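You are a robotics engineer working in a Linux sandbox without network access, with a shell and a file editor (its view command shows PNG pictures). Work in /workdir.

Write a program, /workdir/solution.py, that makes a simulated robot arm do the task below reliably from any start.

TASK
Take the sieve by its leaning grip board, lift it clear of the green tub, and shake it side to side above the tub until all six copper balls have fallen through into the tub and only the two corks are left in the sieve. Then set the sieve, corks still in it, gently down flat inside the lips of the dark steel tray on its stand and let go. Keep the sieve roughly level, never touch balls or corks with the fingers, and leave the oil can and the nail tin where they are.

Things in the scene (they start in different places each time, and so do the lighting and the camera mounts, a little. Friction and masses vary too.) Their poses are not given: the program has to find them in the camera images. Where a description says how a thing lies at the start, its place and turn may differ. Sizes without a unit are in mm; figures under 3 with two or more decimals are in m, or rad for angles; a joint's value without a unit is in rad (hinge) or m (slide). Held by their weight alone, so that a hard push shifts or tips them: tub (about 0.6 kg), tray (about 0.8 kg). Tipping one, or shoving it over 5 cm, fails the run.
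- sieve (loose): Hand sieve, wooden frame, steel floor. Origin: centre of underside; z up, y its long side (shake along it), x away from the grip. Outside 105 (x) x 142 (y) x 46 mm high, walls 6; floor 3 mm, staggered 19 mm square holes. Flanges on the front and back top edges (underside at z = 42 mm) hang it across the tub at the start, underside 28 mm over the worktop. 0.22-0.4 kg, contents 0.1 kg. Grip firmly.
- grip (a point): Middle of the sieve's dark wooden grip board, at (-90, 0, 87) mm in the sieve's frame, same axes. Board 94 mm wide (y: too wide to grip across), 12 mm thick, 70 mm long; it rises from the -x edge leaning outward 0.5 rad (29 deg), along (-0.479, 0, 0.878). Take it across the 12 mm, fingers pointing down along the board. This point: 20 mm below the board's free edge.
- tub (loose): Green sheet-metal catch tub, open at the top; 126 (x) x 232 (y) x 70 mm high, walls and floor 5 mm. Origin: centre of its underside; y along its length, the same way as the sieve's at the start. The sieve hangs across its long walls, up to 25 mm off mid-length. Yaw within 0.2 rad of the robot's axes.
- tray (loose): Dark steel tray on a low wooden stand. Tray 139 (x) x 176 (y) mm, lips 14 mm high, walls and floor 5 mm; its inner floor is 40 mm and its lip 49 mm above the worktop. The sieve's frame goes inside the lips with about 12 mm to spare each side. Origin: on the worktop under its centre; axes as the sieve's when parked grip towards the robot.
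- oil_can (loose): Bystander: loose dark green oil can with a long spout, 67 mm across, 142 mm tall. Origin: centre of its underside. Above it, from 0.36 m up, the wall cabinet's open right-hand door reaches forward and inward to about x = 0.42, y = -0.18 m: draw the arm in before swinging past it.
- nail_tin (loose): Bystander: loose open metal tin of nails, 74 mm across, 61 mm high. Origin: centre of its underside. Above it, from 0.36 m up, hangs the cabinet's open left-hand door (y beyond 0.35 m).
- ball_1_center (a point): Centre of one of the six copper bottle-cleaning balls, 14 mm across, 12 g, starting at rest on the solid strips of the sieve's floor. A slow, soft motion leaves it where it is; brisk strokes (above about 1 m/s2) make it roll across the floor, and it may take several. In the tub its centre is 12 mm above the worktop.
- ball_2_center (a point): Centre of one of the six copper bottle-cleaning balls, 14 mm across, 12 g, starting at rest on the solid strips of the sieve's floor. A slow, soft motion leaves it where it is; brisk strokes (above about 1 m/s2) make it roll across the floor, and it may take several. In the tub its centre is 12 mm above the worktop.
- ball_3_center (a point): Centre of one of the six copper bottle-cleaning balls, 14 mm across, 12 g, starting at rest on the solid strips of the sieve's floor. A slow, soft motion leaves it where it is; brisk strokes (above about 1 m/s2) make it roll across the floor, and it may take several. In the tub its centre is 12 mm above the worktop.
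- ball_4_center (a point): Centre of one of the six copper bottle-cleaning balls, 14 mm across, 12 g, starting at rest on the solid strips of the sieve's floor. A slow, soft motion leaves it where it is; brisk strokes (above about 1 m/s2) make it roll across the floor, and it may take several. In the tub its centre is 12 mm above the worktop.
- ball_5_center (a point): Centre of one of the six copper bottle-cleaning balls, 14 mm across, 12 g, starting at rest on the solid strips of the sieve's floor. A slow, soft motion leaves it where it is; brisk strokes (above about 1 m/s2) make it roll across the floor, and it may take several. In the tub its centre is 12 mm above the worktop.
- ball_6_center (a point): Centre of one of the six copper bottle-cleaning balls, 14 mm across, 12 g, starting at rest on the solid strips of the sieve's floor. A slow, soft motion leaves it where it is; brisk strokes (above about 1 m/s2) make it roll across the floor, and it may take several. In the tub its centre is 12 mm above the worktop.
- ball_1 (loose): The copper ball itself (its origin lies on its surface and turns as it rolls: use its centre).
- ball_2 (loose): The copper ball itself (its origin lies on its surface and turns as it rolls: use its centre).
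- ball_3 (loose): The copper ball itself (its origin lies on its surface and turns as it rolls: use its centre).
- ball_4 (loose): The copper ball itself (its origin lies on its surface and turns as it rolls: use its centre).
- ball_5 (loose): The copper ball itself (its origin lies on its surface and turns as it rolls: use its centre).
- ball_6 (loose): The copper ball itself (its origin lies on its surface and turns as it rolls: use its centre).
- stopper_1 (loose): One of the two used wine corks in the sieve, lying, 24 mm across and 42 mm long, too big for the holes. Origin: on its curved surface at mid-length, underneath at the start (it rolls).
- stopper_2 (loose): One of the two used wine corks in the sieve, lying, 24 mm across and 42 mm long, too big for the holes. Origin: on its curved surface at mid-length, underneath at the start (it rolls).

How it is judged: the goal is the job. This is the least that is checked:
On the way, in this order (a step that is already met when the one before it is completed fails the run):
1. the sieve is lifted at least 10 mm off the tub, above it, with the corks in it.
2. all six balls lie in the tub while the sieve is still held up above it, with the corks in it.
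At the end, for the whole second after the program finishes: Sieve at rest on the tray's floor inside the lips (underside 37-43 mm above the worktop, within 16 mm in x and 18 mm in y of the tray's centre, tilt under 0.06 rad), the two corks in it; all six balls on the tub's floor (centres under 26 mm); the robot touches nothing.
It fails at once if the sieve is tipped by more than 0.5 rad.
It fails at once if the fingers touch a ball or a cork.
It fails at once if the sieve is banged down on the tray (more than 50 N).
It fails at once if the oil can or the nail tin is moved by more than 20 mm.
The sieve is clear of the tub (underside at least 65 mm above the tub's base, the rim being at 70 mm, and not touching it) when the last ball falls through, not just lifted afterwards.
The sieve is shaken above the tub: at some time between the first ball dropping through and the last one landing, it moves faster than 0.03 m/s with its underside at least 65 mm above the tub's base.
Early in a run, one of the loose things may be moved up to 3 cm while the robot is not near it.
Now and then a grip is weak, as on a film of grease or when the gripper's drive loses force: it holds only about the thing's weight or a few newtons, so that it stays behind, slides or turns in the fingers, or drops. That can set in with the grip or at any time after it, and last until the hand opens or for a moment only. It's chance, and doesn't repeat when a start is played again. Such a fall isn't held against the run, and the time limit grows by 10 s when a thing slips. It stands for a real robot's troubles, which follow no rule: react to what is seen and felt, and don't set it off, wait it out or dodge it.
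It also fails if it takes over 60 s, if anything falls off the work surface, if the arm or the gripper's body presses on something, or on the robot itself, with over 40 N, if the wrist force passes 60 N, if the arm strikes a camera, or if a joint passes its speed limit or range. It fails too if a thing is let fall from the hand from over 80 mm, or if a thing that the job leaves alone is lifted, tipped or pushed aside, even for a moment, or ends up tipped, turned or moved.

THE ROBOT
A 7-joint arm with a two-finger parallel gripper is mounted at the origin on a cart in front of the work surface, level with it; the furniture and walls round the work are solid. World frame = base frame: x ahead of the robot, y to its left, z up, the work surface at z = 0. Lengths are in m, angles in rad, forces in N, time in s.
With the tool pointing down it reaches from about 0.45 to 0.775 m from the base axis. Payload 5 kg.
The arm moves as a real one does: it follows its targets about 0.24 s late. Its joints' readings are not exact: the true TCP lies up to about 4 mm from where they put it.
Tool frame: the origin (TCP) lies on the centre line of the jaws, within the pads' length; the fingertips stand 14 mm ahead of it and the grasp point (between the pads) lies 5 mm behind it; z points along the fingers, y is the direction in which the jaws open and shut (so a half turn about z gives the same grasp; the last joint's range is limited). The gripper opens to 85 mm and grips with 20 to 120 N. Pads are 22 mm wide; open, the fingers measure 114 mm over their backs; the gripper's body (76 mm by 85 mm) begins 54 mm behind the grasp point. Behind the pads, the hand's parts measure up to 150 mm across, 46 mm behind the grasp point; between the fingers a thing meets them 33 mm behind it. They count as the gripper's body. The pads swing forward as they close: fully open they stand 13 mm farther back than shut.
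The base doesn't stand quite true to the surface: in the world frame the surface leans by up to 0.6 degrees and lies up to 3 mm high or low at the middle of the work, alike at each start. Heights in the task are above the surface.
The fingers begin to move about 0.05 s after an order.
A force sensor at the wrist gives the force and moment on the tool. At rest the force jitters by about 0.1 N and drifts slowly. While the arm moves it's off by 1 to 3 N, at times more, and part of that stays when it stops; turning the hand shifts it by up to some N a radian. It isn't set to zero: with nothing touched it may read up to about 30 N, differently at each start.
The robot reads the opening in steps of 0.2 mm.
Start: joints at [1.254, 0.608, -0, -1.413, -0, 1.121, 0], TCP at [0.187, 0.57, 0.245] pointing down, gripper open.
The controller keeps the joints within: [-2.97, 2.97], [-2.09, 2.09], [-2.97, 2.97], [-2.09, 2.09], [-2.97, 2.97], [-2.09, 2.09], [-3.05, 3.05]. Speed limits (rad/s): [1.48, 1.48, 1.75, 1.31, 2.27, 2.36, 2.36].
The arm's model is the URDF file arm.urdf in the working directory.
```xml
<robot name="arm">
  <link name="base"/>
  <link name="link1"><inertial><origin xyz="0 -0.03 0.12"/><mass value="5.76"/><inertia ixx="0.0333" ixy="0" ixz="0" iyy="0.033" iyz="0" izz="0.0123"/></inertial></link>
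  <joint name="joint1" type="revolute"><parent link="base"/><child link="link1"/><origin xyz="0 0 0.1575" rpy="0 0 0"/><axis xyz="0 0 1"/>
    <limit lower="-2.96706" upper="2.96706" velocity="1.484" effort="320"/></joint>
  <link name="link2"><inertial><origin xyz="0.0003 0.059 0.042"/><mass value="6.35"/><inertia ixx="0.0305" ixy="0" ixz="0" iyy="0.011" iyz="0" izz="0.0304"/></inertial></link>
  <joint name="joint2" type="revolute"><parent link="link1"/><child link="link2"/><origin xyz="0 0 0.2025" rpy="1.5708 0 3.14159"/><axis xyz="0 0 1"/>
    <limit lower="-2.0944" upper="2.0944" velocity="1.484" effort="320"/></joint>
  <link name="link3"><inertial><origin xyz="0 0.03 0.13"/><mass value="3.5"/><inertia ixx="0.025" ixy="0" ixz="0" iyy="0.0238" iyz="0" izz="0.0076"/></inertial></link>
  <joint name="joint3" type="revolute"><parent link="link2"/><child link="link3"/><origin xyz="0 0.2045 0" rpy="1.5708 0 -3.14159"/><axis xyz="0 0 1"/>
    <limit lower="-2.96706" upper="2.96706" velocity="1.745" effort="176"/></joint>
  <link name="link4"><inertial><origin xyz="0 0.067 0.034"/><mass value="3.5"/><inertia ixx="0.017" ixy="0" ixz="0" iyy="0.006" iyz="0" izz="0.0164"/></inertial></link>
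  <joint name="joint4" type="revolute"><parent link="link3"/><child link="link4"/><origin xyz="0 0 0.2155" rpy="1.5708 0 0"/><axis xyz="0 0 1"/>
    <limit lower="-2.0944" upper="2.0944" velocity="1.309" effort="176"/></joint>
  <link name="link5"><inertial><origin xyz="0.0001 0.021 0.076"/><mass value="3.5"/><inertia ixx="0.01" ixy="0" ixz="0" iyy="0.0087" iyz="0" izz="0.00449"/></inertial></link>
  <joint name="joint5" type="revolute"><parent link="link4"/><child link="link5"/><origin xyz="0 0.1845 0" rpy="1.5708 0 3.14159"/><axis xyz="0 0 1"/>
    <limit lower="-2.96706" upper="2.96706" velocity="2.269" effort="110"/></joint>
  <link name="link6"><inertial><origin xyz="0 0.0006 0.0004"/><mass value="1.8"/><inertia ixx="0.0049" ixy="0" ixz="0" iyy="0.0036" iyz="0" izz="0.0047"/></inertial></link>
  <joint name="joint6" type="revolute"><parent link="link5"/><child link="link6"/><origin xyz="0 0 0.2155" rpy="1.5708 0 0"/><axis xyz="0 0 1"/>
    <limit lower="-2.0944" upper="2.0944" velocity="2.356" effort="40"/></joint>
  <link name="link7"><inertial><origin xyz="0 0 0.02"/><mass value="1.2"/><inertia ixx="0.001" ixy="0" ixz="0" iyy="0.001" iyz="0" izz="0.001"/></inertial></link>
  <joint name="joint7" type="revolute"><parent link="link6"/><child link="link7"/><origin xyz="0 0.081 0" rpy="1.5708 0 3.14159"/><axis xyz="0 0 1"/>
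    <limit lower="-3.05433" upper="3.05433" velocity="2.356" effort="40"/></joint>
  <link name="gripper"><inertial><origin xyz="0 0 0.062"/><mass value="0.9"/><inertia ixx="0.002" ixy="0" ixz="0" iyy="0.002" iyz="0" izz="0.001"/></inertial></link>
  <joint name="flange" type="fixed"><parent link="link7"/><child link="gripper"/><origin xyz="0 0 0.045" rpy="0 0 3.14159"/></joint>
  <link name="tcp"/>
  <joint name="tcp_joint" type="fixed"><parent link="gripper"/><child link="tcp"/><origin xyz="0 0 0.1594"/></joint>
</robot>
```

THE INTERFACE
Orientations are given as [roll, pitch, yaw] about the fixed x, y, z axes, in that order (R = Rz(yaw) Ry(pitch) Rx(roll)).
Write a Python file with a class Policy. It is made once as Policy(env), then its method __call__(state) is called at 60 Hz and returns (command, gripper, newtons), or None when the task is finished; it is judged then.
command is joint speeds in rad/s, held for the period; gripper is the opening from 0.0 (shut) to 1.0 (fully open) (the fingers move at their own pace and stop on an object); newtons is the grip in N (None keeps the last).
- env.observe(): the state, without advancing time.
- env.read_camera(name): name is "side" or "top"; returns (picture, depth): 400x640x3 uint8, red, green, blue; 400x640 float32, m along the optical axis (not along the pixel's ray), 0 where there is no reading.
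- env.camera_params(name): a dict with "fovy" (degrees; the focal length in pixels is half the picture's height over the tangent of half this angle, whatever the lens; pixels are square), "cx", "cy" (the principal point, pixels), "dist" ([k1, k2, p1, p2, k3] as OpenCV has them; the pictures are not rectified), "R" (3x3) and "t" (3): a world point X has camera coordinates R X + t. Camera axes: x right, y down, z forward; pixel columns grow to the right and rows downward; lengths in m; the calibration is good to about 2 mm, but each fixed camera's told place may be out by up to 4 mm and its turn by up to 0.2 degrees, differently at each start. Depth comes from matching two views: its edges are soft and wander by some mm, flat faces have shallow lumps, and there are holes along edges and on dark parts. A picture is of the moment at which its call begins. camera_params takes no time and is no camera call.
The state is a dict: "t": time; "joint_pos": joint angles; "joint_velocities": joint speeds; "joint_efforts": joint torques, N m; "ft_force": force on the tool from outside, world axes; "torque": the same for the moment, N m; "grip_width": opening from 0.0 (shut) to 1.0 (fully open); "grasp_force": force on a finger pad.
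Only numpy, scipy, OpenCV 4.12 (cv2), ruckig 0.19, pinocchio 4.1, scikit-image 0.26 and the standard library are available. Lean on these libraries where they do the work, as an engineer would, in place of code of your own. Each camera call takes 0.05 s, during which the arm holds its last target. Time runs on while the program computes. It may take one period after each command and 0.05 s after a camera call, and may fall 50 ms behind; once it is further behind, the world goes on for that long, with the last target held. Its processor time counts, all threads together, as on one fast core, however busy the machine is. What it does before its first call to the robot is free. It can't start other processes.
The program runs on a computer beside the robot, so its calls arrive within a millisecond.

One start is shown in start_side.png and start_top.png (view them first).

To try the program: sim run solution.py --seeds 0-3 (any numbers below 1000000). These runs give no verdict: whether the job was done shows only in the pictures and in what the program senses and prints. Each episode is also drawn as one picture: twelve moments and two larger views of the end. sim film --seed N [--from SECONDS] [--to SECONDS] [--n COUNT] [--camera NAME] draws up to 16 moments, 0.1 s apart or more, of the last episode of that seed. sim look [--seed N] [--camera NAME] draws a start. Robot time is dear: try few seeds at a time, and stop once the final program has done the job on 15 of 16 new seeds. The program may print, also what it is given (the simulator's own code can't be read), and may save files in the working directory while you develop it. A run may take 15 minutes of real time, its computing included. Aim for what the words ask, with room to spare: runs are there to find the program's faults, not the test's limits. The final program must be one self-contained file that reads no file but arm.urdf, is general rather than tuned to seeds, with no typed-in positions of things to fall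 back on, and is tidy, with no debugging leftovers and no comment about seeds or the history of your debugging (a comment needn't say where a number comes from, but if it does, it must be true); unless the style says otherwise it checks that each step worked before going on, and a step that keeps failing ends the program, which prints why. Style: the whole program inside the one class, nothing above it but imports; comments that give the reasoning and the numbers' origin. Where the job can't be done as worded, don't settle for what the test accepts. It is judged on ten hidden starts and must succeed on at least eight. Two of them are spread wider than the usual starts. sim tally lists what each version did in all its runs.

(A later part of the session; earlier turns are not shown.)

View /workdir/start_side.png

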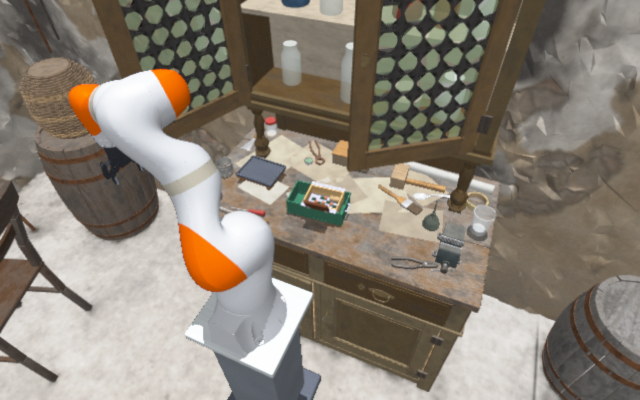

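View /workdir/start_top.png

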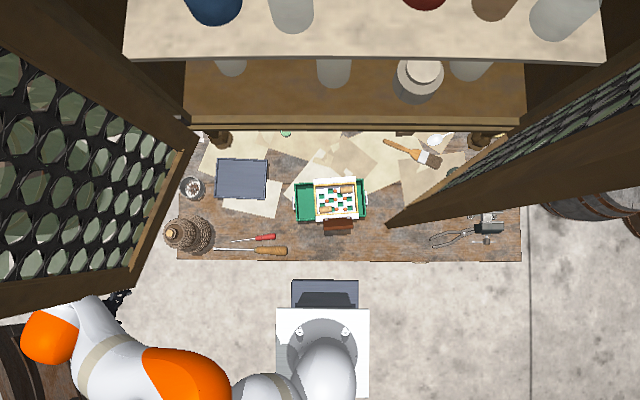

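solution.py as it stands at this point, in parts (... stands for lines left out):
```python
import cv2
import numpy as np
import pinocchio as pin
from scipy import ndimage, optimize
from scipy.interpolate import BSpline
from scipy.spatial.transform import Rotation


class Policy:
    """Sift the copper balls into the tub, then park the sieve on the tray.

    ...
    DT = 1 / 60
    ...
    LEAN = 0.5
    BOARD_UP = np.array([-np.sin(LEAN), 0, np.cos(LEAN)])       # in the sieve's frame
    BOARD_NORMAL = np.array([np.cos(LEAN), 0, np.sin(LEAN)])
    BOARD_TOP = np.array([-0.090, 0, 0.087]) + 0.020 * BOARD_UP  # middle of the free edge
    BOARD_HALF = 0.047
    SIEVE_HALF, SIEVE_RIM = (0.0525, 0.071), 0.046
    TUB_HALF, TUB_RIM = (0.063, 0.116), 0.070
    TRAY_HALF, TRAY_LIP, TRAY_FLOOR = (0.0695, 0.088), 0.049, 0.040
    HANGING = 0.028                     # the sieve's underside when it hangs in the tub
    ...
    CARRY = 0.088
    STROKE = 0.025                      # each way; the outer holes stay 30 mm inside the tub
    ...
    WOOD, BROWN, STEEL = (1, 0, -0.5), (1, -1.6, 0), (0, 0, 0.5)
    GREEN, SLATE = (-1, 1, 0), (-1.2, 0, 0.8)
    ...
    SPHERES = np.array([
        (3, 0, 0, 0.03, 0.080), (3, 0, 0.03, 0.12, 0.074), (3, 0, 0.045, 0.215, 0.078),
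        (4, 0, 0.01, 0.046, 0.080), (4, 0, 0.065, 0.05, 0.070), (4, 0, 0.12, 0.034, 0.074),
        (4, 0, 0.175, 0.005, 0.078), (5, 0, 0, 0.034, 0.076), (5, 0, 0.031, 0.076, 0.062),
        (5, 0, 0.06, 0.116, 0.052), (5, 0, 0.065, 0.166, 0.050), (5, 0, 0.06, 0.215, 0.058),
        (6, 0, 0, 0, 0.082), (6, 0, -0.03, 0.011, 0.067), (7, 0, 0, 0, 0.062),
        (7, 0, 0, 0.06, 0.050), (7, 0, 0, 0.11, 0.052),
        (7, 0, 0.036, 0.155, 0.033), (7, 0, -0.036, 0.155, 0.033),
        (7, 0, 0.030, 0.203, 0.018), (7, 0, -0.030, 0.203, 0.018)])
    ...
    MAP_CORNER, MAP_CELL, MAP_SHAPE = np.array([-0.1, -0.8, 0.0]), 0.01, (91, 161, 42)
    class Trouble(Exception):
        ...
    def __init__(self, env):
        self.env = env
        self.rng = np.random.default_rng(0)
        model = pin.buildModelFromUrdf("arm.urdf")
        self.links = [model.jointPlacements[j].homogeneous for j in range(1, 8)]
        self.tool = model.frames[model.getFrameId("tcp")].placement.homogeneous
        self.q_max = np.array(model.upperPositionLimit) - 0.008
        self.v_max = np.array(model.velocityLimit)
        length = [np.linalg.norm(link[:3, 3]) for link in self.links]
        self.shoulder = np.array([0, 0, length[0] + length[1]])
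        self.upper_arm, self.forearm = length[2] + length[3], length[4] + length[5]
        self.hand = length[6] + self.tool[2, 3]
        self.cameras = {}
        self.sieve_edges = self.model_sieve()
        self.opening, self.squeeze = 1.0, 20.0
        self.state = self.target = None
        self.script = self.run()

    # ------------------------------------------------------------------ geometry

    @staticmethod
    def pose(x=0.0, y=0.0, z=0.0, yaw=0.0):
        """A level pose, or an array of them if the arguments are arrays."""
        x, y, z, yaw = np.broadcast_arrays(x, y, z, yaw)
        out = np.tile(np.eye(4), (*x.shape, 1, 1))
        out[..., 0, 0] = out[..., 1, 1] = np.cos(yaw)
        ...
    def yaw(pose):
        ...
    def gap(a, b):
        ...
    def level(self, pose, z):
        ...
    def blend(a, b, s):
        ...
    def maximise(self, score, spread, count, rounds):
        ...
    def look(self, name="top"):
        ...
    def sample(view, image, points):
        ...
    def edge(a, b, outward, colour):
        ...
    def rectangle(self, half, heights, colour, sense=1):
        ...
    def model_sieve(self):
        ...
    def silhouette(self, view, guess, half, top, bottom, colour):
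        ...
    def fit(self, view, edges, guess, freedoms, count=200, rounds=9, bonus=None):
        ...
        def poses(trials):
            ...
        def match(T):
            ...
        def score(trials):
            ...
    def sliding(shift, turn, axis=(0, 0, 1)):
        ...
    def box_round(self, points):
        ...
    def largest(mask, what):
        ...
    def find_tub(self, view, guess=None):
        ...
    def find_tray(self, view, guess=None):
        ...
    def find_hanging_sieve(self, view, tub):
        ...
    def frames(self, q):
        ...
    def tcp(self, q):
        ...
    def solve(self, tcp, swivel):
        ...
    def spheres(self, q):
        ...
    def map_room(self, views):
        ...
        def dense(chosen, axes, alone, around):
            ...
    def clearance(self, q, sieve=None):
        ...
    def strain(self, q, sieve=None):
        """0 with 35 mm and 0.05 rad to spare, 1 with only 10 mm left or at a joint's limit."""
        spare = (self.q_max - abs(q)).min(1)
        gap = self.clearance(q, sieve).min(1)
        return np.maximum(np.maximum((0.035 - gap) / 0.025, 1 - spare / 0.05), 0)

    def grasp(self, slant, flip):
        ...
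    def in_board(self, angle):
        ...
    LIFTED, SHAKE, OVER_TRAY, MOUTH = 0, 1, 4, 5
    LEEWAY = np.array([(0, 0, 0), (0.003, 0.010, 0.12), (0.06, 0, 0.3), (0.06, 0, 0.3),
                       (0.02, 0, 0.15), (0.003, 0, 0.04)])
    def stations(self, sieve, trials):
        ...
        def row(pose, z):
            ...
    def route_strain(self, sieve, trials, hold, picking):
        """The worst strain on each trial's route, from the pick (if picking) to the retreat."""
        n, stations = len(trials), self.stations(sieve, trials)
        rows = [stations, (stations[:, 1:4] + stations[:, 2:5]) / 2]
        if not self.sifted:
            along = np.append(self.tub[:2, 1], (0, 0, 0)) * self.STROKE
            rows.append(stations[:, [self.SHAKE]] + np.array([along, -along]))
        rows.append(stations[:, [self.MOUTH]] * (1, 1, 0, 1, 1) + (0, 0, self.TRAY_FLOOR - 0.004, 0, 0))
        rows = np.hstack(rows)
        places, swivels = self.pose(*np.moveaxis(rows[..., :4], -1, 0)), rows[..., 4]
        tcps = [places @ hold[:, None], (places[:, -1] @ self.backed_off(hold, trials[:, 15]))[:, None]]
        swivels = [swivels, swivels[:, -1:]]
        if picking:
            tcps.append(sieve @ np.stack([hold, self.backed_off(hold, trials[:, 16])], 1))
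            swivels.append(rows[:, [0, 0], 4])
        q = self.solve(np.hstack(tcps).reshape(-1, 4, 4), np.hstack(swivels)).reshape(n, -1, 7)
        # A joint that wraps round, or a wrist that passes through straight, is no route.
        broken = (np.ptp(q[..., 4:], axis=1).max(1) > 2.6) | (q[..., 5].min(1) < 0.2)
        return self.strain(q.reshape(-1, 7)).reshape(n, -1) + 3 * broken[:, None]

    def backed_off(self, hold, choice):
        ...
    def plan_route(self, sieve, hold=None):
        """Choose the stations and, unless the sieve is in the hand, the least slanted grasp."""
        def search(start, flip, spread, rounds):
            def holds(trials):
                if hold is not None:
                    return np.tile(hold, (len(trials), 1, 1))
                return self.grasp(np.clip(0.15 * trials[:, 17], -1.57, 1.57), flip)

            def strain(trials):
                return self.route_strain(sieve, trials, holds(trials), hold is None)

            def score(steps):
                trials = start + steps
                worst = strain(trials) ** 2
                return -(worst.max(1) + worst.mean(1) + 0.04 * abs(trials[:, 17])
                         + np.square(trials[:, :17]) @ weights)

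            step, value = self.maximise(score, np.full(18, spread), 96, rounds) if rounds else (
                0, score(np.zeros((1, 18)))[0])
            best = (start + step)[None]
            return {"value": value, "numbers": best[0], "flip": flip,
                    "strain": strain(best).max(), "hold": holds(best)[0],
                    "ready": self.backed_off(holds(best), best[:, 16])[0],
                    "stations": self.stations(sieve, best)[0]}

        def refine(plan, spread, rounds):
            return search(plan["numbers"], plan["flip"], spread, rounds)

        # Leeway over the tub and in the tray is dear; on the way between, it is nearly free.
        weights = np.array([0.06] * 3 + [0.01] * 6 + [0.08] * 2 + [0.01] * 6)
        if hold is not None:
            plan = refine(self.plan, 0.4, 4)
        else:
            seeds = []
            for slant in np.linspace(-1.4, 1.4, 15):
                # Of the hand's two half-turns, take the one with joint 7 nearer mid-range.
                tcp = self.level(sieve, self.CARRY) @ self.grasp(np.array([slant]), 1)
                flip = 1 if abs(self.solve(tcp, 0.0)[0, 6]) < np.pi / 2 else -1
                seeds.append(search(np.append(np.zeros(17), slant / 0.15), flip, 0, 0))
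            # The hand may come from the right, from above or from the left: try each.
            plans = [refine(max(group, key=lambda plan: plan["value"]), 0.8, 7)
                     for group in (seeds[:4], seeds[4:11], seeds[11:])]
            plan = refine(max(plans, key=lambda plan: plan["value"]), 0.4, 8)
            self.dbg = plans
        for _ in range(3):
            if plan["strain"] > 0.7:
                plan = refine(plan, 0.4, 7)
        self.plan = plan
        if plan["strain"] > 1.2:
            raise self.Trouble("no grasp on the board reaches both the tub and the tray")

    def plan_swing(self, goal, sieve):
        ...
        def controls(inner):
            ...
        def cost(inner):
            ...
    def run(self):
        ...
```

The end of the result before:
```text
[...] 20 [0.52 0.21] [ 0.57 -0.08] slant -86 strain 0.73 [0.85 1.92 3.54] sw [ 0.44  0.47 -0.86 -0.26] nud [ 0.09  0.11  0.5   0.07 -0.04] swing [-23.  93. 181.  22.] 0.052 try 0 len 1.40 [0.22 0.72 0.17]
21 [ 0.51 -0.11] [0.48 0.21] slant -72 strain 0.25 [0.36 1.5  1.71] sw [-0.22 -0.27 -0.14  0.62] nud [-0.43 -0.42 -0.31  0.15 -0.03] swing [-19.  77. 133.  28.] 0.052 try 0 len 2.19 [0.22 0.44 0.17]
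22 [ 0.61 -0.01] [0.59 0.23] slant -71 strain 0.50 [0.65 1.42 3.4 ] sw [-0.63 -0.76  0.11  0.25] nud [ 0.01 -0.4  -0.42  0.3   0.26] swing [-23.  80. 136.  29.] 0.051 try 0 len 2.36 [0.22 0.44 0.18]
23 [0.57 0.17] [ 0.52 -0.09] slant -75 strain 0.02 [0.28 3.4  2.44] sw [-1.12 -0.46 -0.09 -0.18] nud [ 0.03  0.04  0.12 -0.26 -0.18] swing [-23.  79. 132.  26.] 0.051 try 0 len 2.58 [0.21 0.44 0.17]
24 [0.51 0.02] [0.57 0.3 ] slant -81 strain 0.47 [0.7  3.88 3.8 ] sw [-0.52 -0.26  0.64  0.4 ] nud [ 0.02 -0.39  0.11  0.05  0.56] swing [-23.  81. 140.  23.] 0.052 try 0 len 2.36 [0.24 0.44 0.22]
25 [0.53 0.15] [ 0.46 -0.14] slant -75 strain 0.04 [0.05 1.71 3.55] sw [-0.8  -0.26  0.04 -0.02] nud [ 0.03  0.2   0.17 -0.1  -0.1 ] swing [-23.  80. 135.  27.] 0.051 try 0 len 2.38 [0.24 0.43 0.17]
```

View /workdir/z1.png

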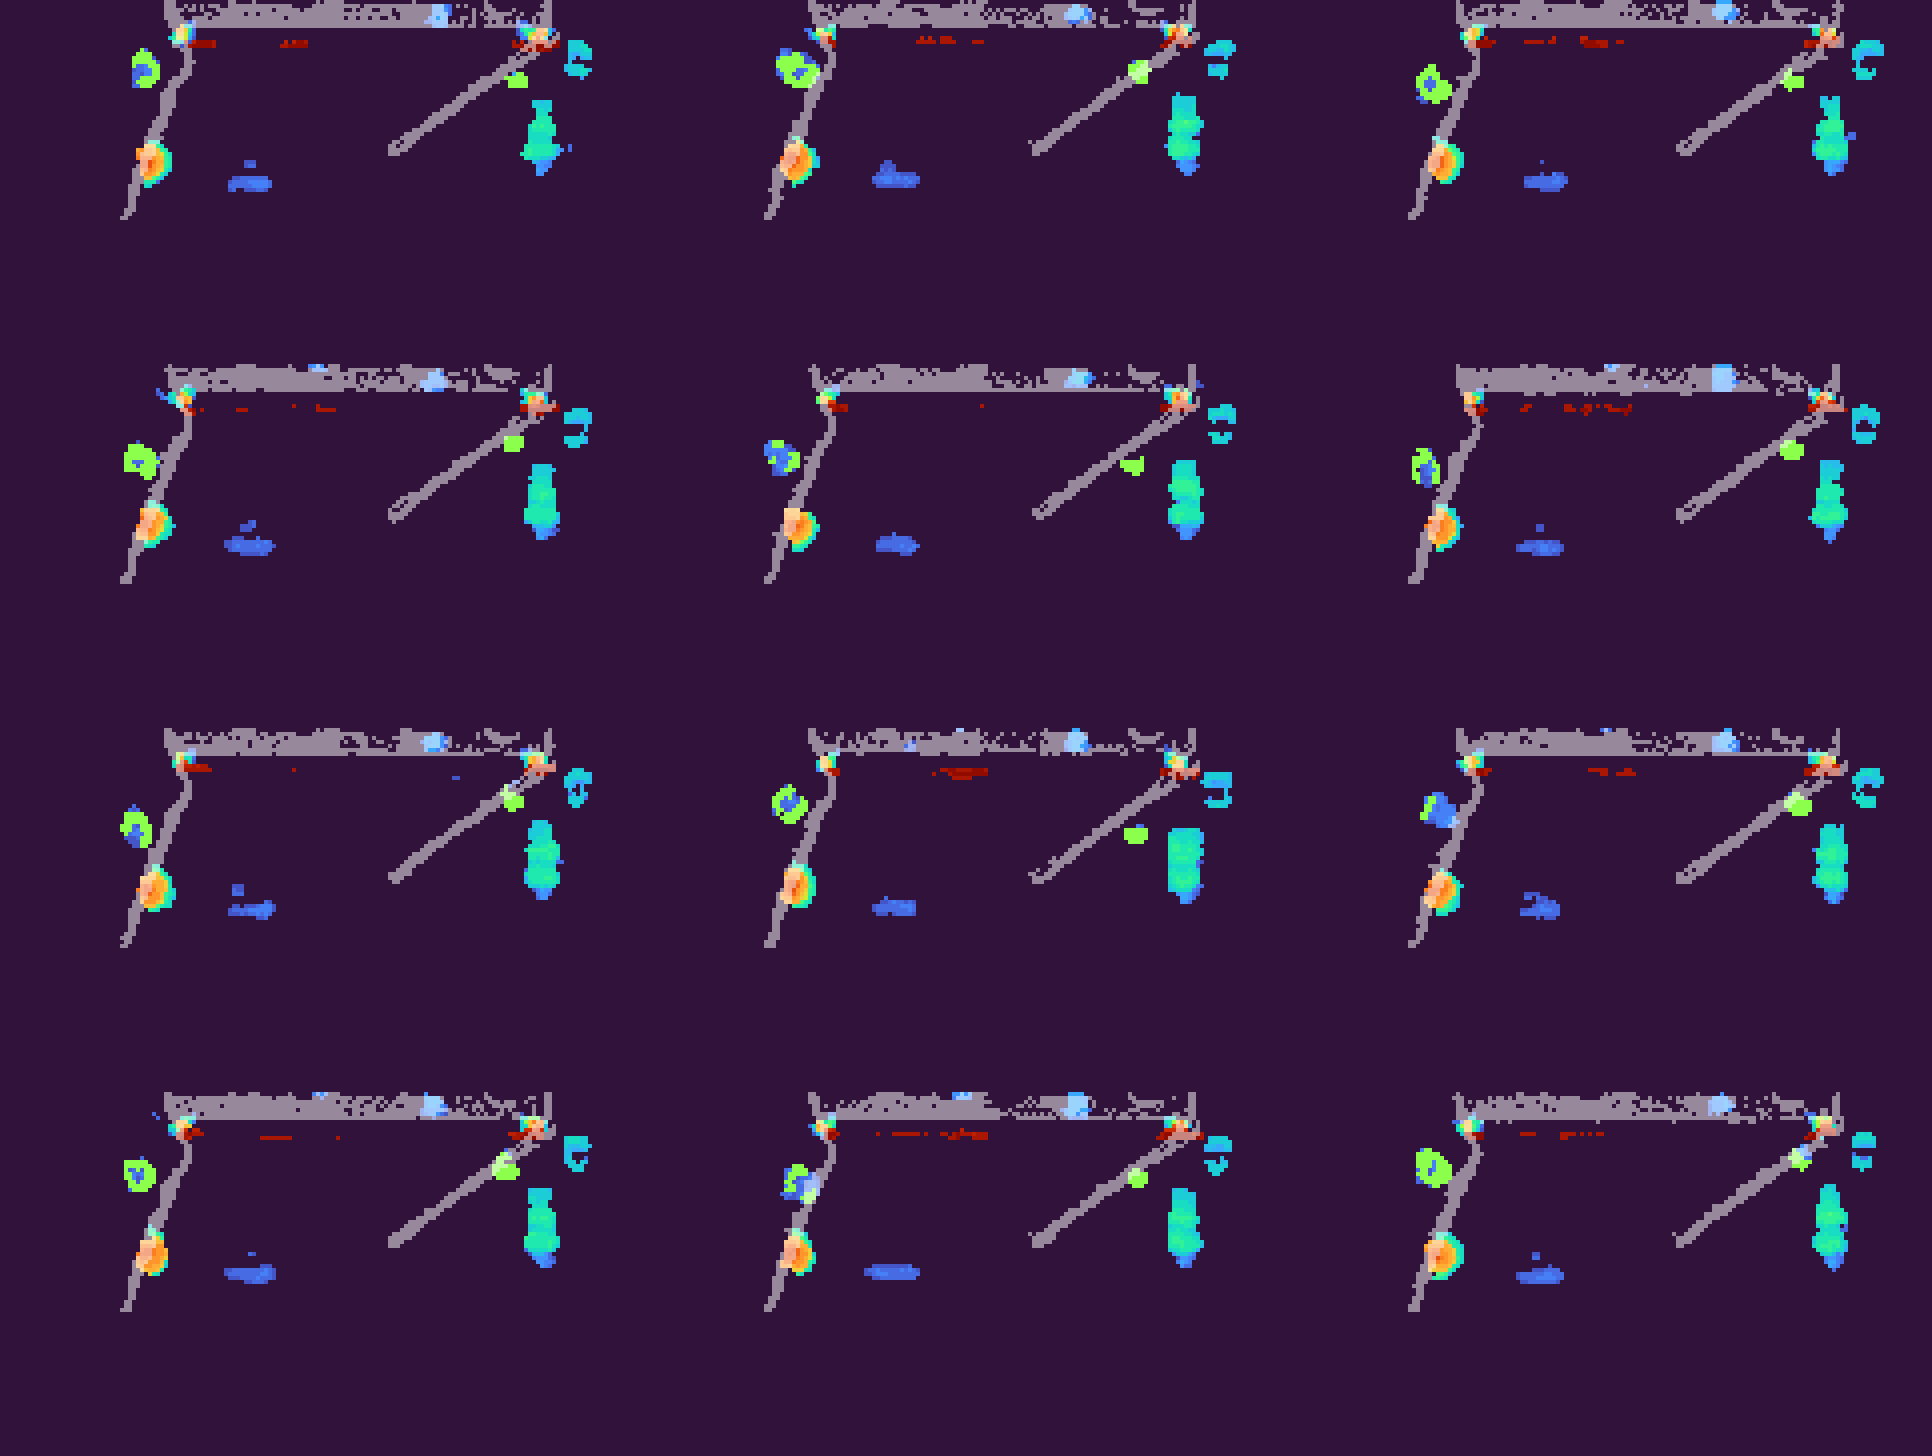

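```bash
cd /workdir; python3 - <<'E'
s=open('part1.py').read()
s=s.replace("import pinocchio as pin\n","import pinocchio as pin\nimport ruckig\n")
s=s.replace("""        self.state = self.target = None
""","""        self.state = self.target = self.tub = self.tray = self.room = self.plan = None
        self.hold = None                # the tool's pose in the sieve's frame, while it is held
        self.swivel = 0.0
        self.sifted = False
""")
s=s.replace("""    # ------------------------------------------------------------------ geometry
""","""    def __call__(self, state):
        self.state = state
        if self.target is None:
            self.target = np.array(state["joint_pos"], float)
        wanted = next(self.script, None)
        if wanted is None:
            return None
        speed = (np.clip(wanted, -self.q_max, self.q_max) - self.target) / self.DT
        speed /= max(1, abs(speed / (0.85 * self.v_max)).max())
        self.target = self.target + speed * self.DT
        return speed, self.opening, self.squeeze

    # ------------------------------------------------------------------ geometry
""")
open('part1.py','w').write(s)
s=open('part2.py').read()
s=s.replace("""        return np.maximum(np.maximum((0.035 - gap) / 0.025, 1 - spare / 0.05), 0)
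""","""        # A margin can be given up, but a joint's limit cannot: the strain soars beyond it.
        joints = 1 - spare / np.where(spare > 0, 0.05, 0.015)
        return np.maximum(np.maximum((0.035 - gap) / 0.025, joints), 0)
""")
s=s.replace("rows = [stations, (stations[:, 1:4] + stations[:, 2:5]) / 2]","rows = [stations] + [s * stations[:, 1:4] + (1 - s) * stations[:, 2:5] for s in (1 / 3, 2 / 3)]")
s=s.replace("""                return -(worst.max(1) + worst.mean(1) + 0.04 * abs(trials[:, 17])
""","""                swings = np.square(np.diff(trials[:, 11:15])).sum(1)
                return -(worst.max(1) + worst.mean(1) + 0.04 * abs(trials[:, 17]) + 0.02 * swings
""")
s=s.replace('plan["strain"] > 1.2','plan["strain"] > 1.5')
open('part2.py','w').write(s)
E
cat > part3.py <<'E'
    # ------------------------------------------------------------------ moving

    def here(self):
        return self.tcp(np.asarray(self.state["joint_pos"]))

    def wait(self, seconds):
        for _ in range(round(seconds / self.DT)):
            yield self.target

    def settle(self):
        """Wait for the arm, which runs a quarter of a second behind its target."""
        for _ in range(60):
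            yield self.target
            if abs(self.state["joint_pos"] - self.target).max() < 0.0015:
                return

    def force(self):
        """The wrist force, averaged over a tenth of a second at rest."""
        readings = []
        for _ in range(6):
            yield self.target
            readings.append(self.state["ft_force"])
        return np.mean(readings, 0)

    def follow(self, path, speed, ramp, stop=None):
        """Run along a joint path; True if it got to the end, False if stop() cut it short.

        speed limits the tool, 70 % of their limits the joints; ramp is the time to get going.
        """
        path = np.vstack([self.target, path])
        places = (self.frames(path)[:, 6] @ self.tool)[:, :3, 3]
        times = np.maximum(abs(np.diff(path, axis=0) / (0.7 * self.v_max)).max(1),
                           np.linalg.norm(np.diff(places, axis=0), axis=1) / speed)
        times = np.append(0, np.cumsum(times + 1e-6))
        job, progress = ruckig.InputParameter(1), ruckig.Trajectory(1)
        job.target_position = [times[-1]]
        job.max_velocity, job.max_acceleration, job.max_jerk = [1], [1.5 / ramp], [4.5 / ramp ** 2]
        ruckig.Ruckig(1).calculate(job, progress)
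        for t in np.arange(self.DT, progress.duration + self.DT, self.DT):
            if stop and stop():
                return False
            at = progress.at_time(min(t, progress.duration))[0][0]
            yield np.array([np.interp(at, times, joint) for joint in path.T])
        for _ in self.settle():
            if stop and stop():
                return False
            yield self.target
        return True

    def move(self, tcps, swivels, speed, ramp, stop=None):
        """Move the tool in straight lines through poses, each with its elbow swivel."""
        tcps, swivels = [self.tcp(self.target), *tcps], [self.swivel, *swivels]
        s = np.linspace(0, 1, 25)[1:]
        line = np.vstack([self.blend(a, b, s) for a, b in zip(tcps, tcps[1:])])
        swing = np.hstack([a + s * (b - a) for a, b in zip(swivels, swivels[1:])])
        path = self.solve(line, swing)
        if abs(np.diff(np.vstack([self.target, path]), axis=0)).max() > 0.3:
            raise self.Trouble("a straight move would flip the wrist")
        try:
            return (yield from self.follow(path, speed, ramp, stop))
        finally:
            self.swivel = swing[abs(path - self.target).sum(1).argmin()]

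    def shift(self, offset, speed, ramp, stop=None):
        goal = self.pose(*offset) @ self.tcp(self.target)
        return (yield from self.move([goal], [self.swivel], speed, ramp, stop))

    def carry(self, stations, speed, ramp):
        """Take the held sieve through some of the planned stations."""
        rows = self.plan["stations"][stations]
        yield from self.move(self.pose(*rows[:, :4].T) @ self.hold, rows[:, 4], speed, ramp)

    def width(self):
        return 0.085 * self.state["grip_width"]

    def run(self):
        self.mark('start')
        view = self.look()
        self.tub, _ = self.find_tub(view)
        self.tray, _ = self.find_tray(view)
        sieve, _ = self.find_hanging_sieve(view, self.tub)
        self.map_room([view, self.look("side")])
        self.opening = 0.7
        for _ in range(3):
            self.plan_route(sieve)
            self.swivel = self.plan["stations"][0, 4]
            goal = self.solve((sieve @ self.plan["ready"])[None], self.swivel)[0]
            path = self.plan_swing(goal, sieve)
            yield self.target
            self.mark('swing', self.plan["strain"], self.plan["numbers"][17] * .15)
            yield from self.follow(path, 0.8, 0.6)
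            view = self.look()
            before = sieve, self.tray
            self.tub, m1 = self.find_tub(view, self.tub)
            self.tray, m2 = self.find_tray(view, self.tray)
            sieve, m3 = self.find_hanging_sieve(view, self.tub)
            self.mark('ready', m1, m2, m3, self.gap(before[0], sieve), self.gap(before[1], self.tray))
            if max(self.gap(before[0], sieve)[0], self.gap(before[1], self.tray)[0]) < 0.004:
                break
        self.opening = 0.55
        yield from self.move([sieve @ self.plan["hold"]], [self.swivel], 0.08, 0.3)
        self.mark('close')
        self.opening, self.squeeze = 0.0, 20
        yield from self.wait(1.0)
        self.mark('squeeze')
        self.squeeze = 110
        yield from self.wait(0.6)
        s2, m = self.fit(self.look(), self.sieve_edges, sieve, self.sliding(0.004, 0.02))
        self.mark('held', m, np.linalg.inv(sieve) @ s2[:, 3], self.yaw(s2) - self.yaw(sieve))
        self.hold = np.linalg.inv(s2) @ self.here()
        self.plan_route(s2, self.hold)
        yield from self.carry([0, 1], 0.08, 0.4)

        def chk(tag):
            e = self.here() @ np.linalg.inv(self.hold)
            s2, m = self.fit(self.look(), self.sieve_edges, e, self.sliding(0.004, 0.02))
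            self.mark(tag, m, np.linalg.inv(e) @ s2[:, 3], self.yaw(s2) - self.yaw(e))
        chk('lifted')
        for f in (1.5, 2.0, 2.5):
            t = np.arange(0, 2.0, self.DT)
            env = np.clip(np.minimum(t, t[-1] - t) / 0.3, 0, 1)
            d = (env * self.STROKE * np.sin(2 * np.pi * f * t))[:, None] * self.tub[:3, 1]
            yield from self.solve(self.pose(*d.T) @ self.tcp(self.target), self.swivel)
            yield from self.settle()
            chk('shaken')
        yield from self.carry([2, 3, 4, 5], 0.2, 0.6)
        chk('mouth')
        base = yield from self.force()
        ok = yield from self.shift((0, 0, -0.031), 0.012, 0.2, lambda: self.state["ft_force"][2] - base[2] > 6)
        self.mark('down', ok, (self.here() @ np.linalg.inv(self.hold))[2, 3])
        yield from self.wait(0.6)
        self.opening = 0.55
        yield from self.wait(0.8)
        self.mark('open')
        yield from self.shift(self.tray[:3, :3] @ (self.plan["ready"] - self.plan["hold"])[:3, 3], 0.08, 0.3)
        self.look()
        self.mark('end')
E
cat > wrap.py <<'E'


import pickle, time, traceback
Base = Policy
class Policy(Base):
    def __init__(s, env):
        s.log=[]; s.marks=[]; s.pics=[]; s.name=f'logs/{time.time_ns()%10**8}.pkl'
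        rc=env.read_camera
        class E:
            camera_params=staticmethod(env.camera_params); observe=staticmethod(env.observe)
            @staticmethod
            def read_camera(n):
                r=rc(n); s.pics.append(dict(t=s.state['t'],n=n,im=r[0],dep=r[1],q=s.state['joint_pos'],hold=s.hold,tub=s.tub,tray=s.tray)); return r
        super().__init__(E)
    def mark(s,tag,*a):
        with np.printoptions(precision=4,suppress=True,linewidth=200):
            print('%.2f'%s.state['t'],tag,*[np.round(x,4) if not isinstance(x,(str,bool,type(None))) else x for x in a])
        s.marks.append((s.state['t'],tag))
    def __call__(s,st):
        try: r=super().__call__(st)
        except Exception: print(traceback.format_exc()); r=None
        s.log.append(np.r_[st['t'],st['joint_pos'],s.target,st['ft_force'],st['torque'],st['grip_width'],st['grasp_force'],st['joint_efforts']])
        if r is None:
            print(s.name,'T=%.1f'%st['t'])
            pickle.dump(dict(log=np.array(s.log),marks=s.marks,pics=s.pics,cams={n:s.env.camera_params(n) for n in('top','side')}),open(s.name,'wb'))
        return r
E
cat > plot.py <<'E'
import sys,pickle,numpy as np,cv2
from solution import Policy
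def plot(f,t0=0,t1=99,out='z1.png'):
    d=pickle.load(open(f,'rb')); L=d['log']; L=L[(L[:,0]>=t0)&(L[:,0]<=t1)]; P=Policy(None); t=L[:,0]
    a=(P.frames(L[:,1:8])[:,6]@P.tool)[:,:3,3]; b=(P.frames(L[:,8:15])[:,6]@P.tool)[:,:3,3]
    panels=[('tcp xy mm',np.c_[a[:,:2]-a[-1,:2],b[:,:2]-a[-1,:2]]*1e3),('z',np.c_[a[:,2],b[:,2]]*1e3),('F',L[:,15:18]-L[0,15:18]),('M',L[:,18:21]-L[0,18:21]),('w mm',np.minimum(L[:,21:22]*85,20)),('gf',L[:,22:23])]
    W,H=1700,230; ims=[]; X=lambda x:(60+(x-t[0])/(t[-1]-t[0])*(W-70))
    for n,Y in panels:
        im=np.full((H,W,3),255,np.uint8); lo,hi=Y.min(),Y.max()+1e-6
        for g in np.linspace(lo,hi,5):
            y=int(H-10-(g-lo)/(hi-lo)*(H-30)); cv2.line(im,(60,y),(W,y),(225,)*3); cv2.putText(im,'%.2f'%g,(0,y),0,.4,(0,0,0))
        for g in np.arange(np.ceil(t[0]),t[-1]): cv2.line(im,(int(X(g)),0),(int(X(g)),H),(235,)*3); cv2.putText(im,'%d'%g,(int(X(g)),H-1),0,.35,(0,0,0))
        for tm,tag in d['marks']:
            if t[0]<=tm<=t[-1]: cv2.line(im,(int(X(tm)),0),(int(X(tm)),H),(160,)*3); cv2.putText(im,tag,(int(X(tm)),24),0,.4,(90,90,90))
        for k,c in zip(range(Y.shape[1]),[(0,0,255),(0,160,0),(255,0,0),(0,160,255)]):
            cv2.polylines(im,[np.c_[X(t),H-10-(Y[:,k]-lo)/(hi-lo)*(H-30)].astype(np.int32)],False,c)
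        cv2.putText(im,n,(62,12),0,.5,(0,0,0)); ims.append(im)
    cv2.imwrite(out,np.vstack(ims))
if __name__=='__main__': plot(sys.argv[1],*map(float,sys.argv[2:4]))
E
mkdir -p logs; cat part[123].py > solution.py; cat solution.py wrap.py > dev.py; sim run dev.py --seeds 0-1
```

```text
seed 0: ran (27.89 s, 1.44 s of it while the program computed)
  peaks (forces smoothed over 0.04 s; joint_speed as a share of its limit): {'wrist_N': 18.96, 'joint_speed': 0.7}
  printed:
    0.00 start
    0.85 swing 0.5775 -1.3616
    3.93 ready 0.3889 0.5954 0.6958 [0.0001 0.0006] [0.0172 0.003 ]
    4.58 swing 0.5612 -1.2785
    6.23 ready 0.3878 0.5697 0.7102 [0.0001 0.0004] [0.0004 0.0011]
    7.78 close
    8.78 squeeze
    9.38 held 0.6603 [0.0037 0.0006 0.     1.    ] 0.0024
    11.21 lifted 0.6714 [-0.0002 -0.0005 -0.      1.    ] -0.0036
    13.66 shaken 0.6614 [ 0.0002 -0.0022 -0.      1.    ] -0.0145
    16.01 shaken 0.6528 [ 0.0002 -0.0022 -0.      1.    ] -0.0123
    18.09 shaken 0.6448 [ 0.0001 -0.0024 -0.      1.    ] -0.018
    21.39 mouth 0.6774 [ 0.0006 -0.0034 -0.      1.    ] -0.0082
    23.77 down False 0.0404
    25.18 open
    26.54 end
    logs/51689880.pkl T=26.5
seed 1: ran (28.58 s, 1.35 s of it while the program computed)
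  peaks (forces smoothed over 0.04 s; joint_speed as a share of its limit): {'wrist_N': 20.33, 'joint_speed': 0.7}
  printed:
    0.00 start
    0.74 swing 0.5865 -1.2323
    5.29 ready 0.4966 0.7961 0.7316 [0.0001 0.0002] [0.0251 0.0066]
    5.93 swing 0.6139 -1.2293
    7.50 ready 0.5039 0.7962 0.7353 [0.0001 0.0003] [0. 0.]
    9.03 close
    10.03 squeeze
    10.63 held 0.7298 [0.0003 0.0004 0.     1.    ] 0.002
    12.25 lifted 0.7032 [-0.0003 -0.0002 -0.      1.    ] -0.0008
    14.70 shaken 0.6999 [-0.0002 -0.0016 -0.      1.    ] -0.0086
    17.05 shaken 0.6963 [-0.0002 -0.0015 -0.      1.    ] -0.0102
    19.13 shaken 0.6995 [-0.0001 -0.0017 -0.      1.    ] -0.0084
    22.25 mouth 0.6527 [-0.0016 -0.0016 -0.      1.    ] -0.0104
    24.48 down False 0.0421
    25.88 open
    27.23 end
    logs/51678729.pkl T=27.2
seed 0 drawn, picture: /workdir/pics/film_28_0.png
seed 1 drawn, picture: /workdir/pics/film_28_1.png
2 run
```

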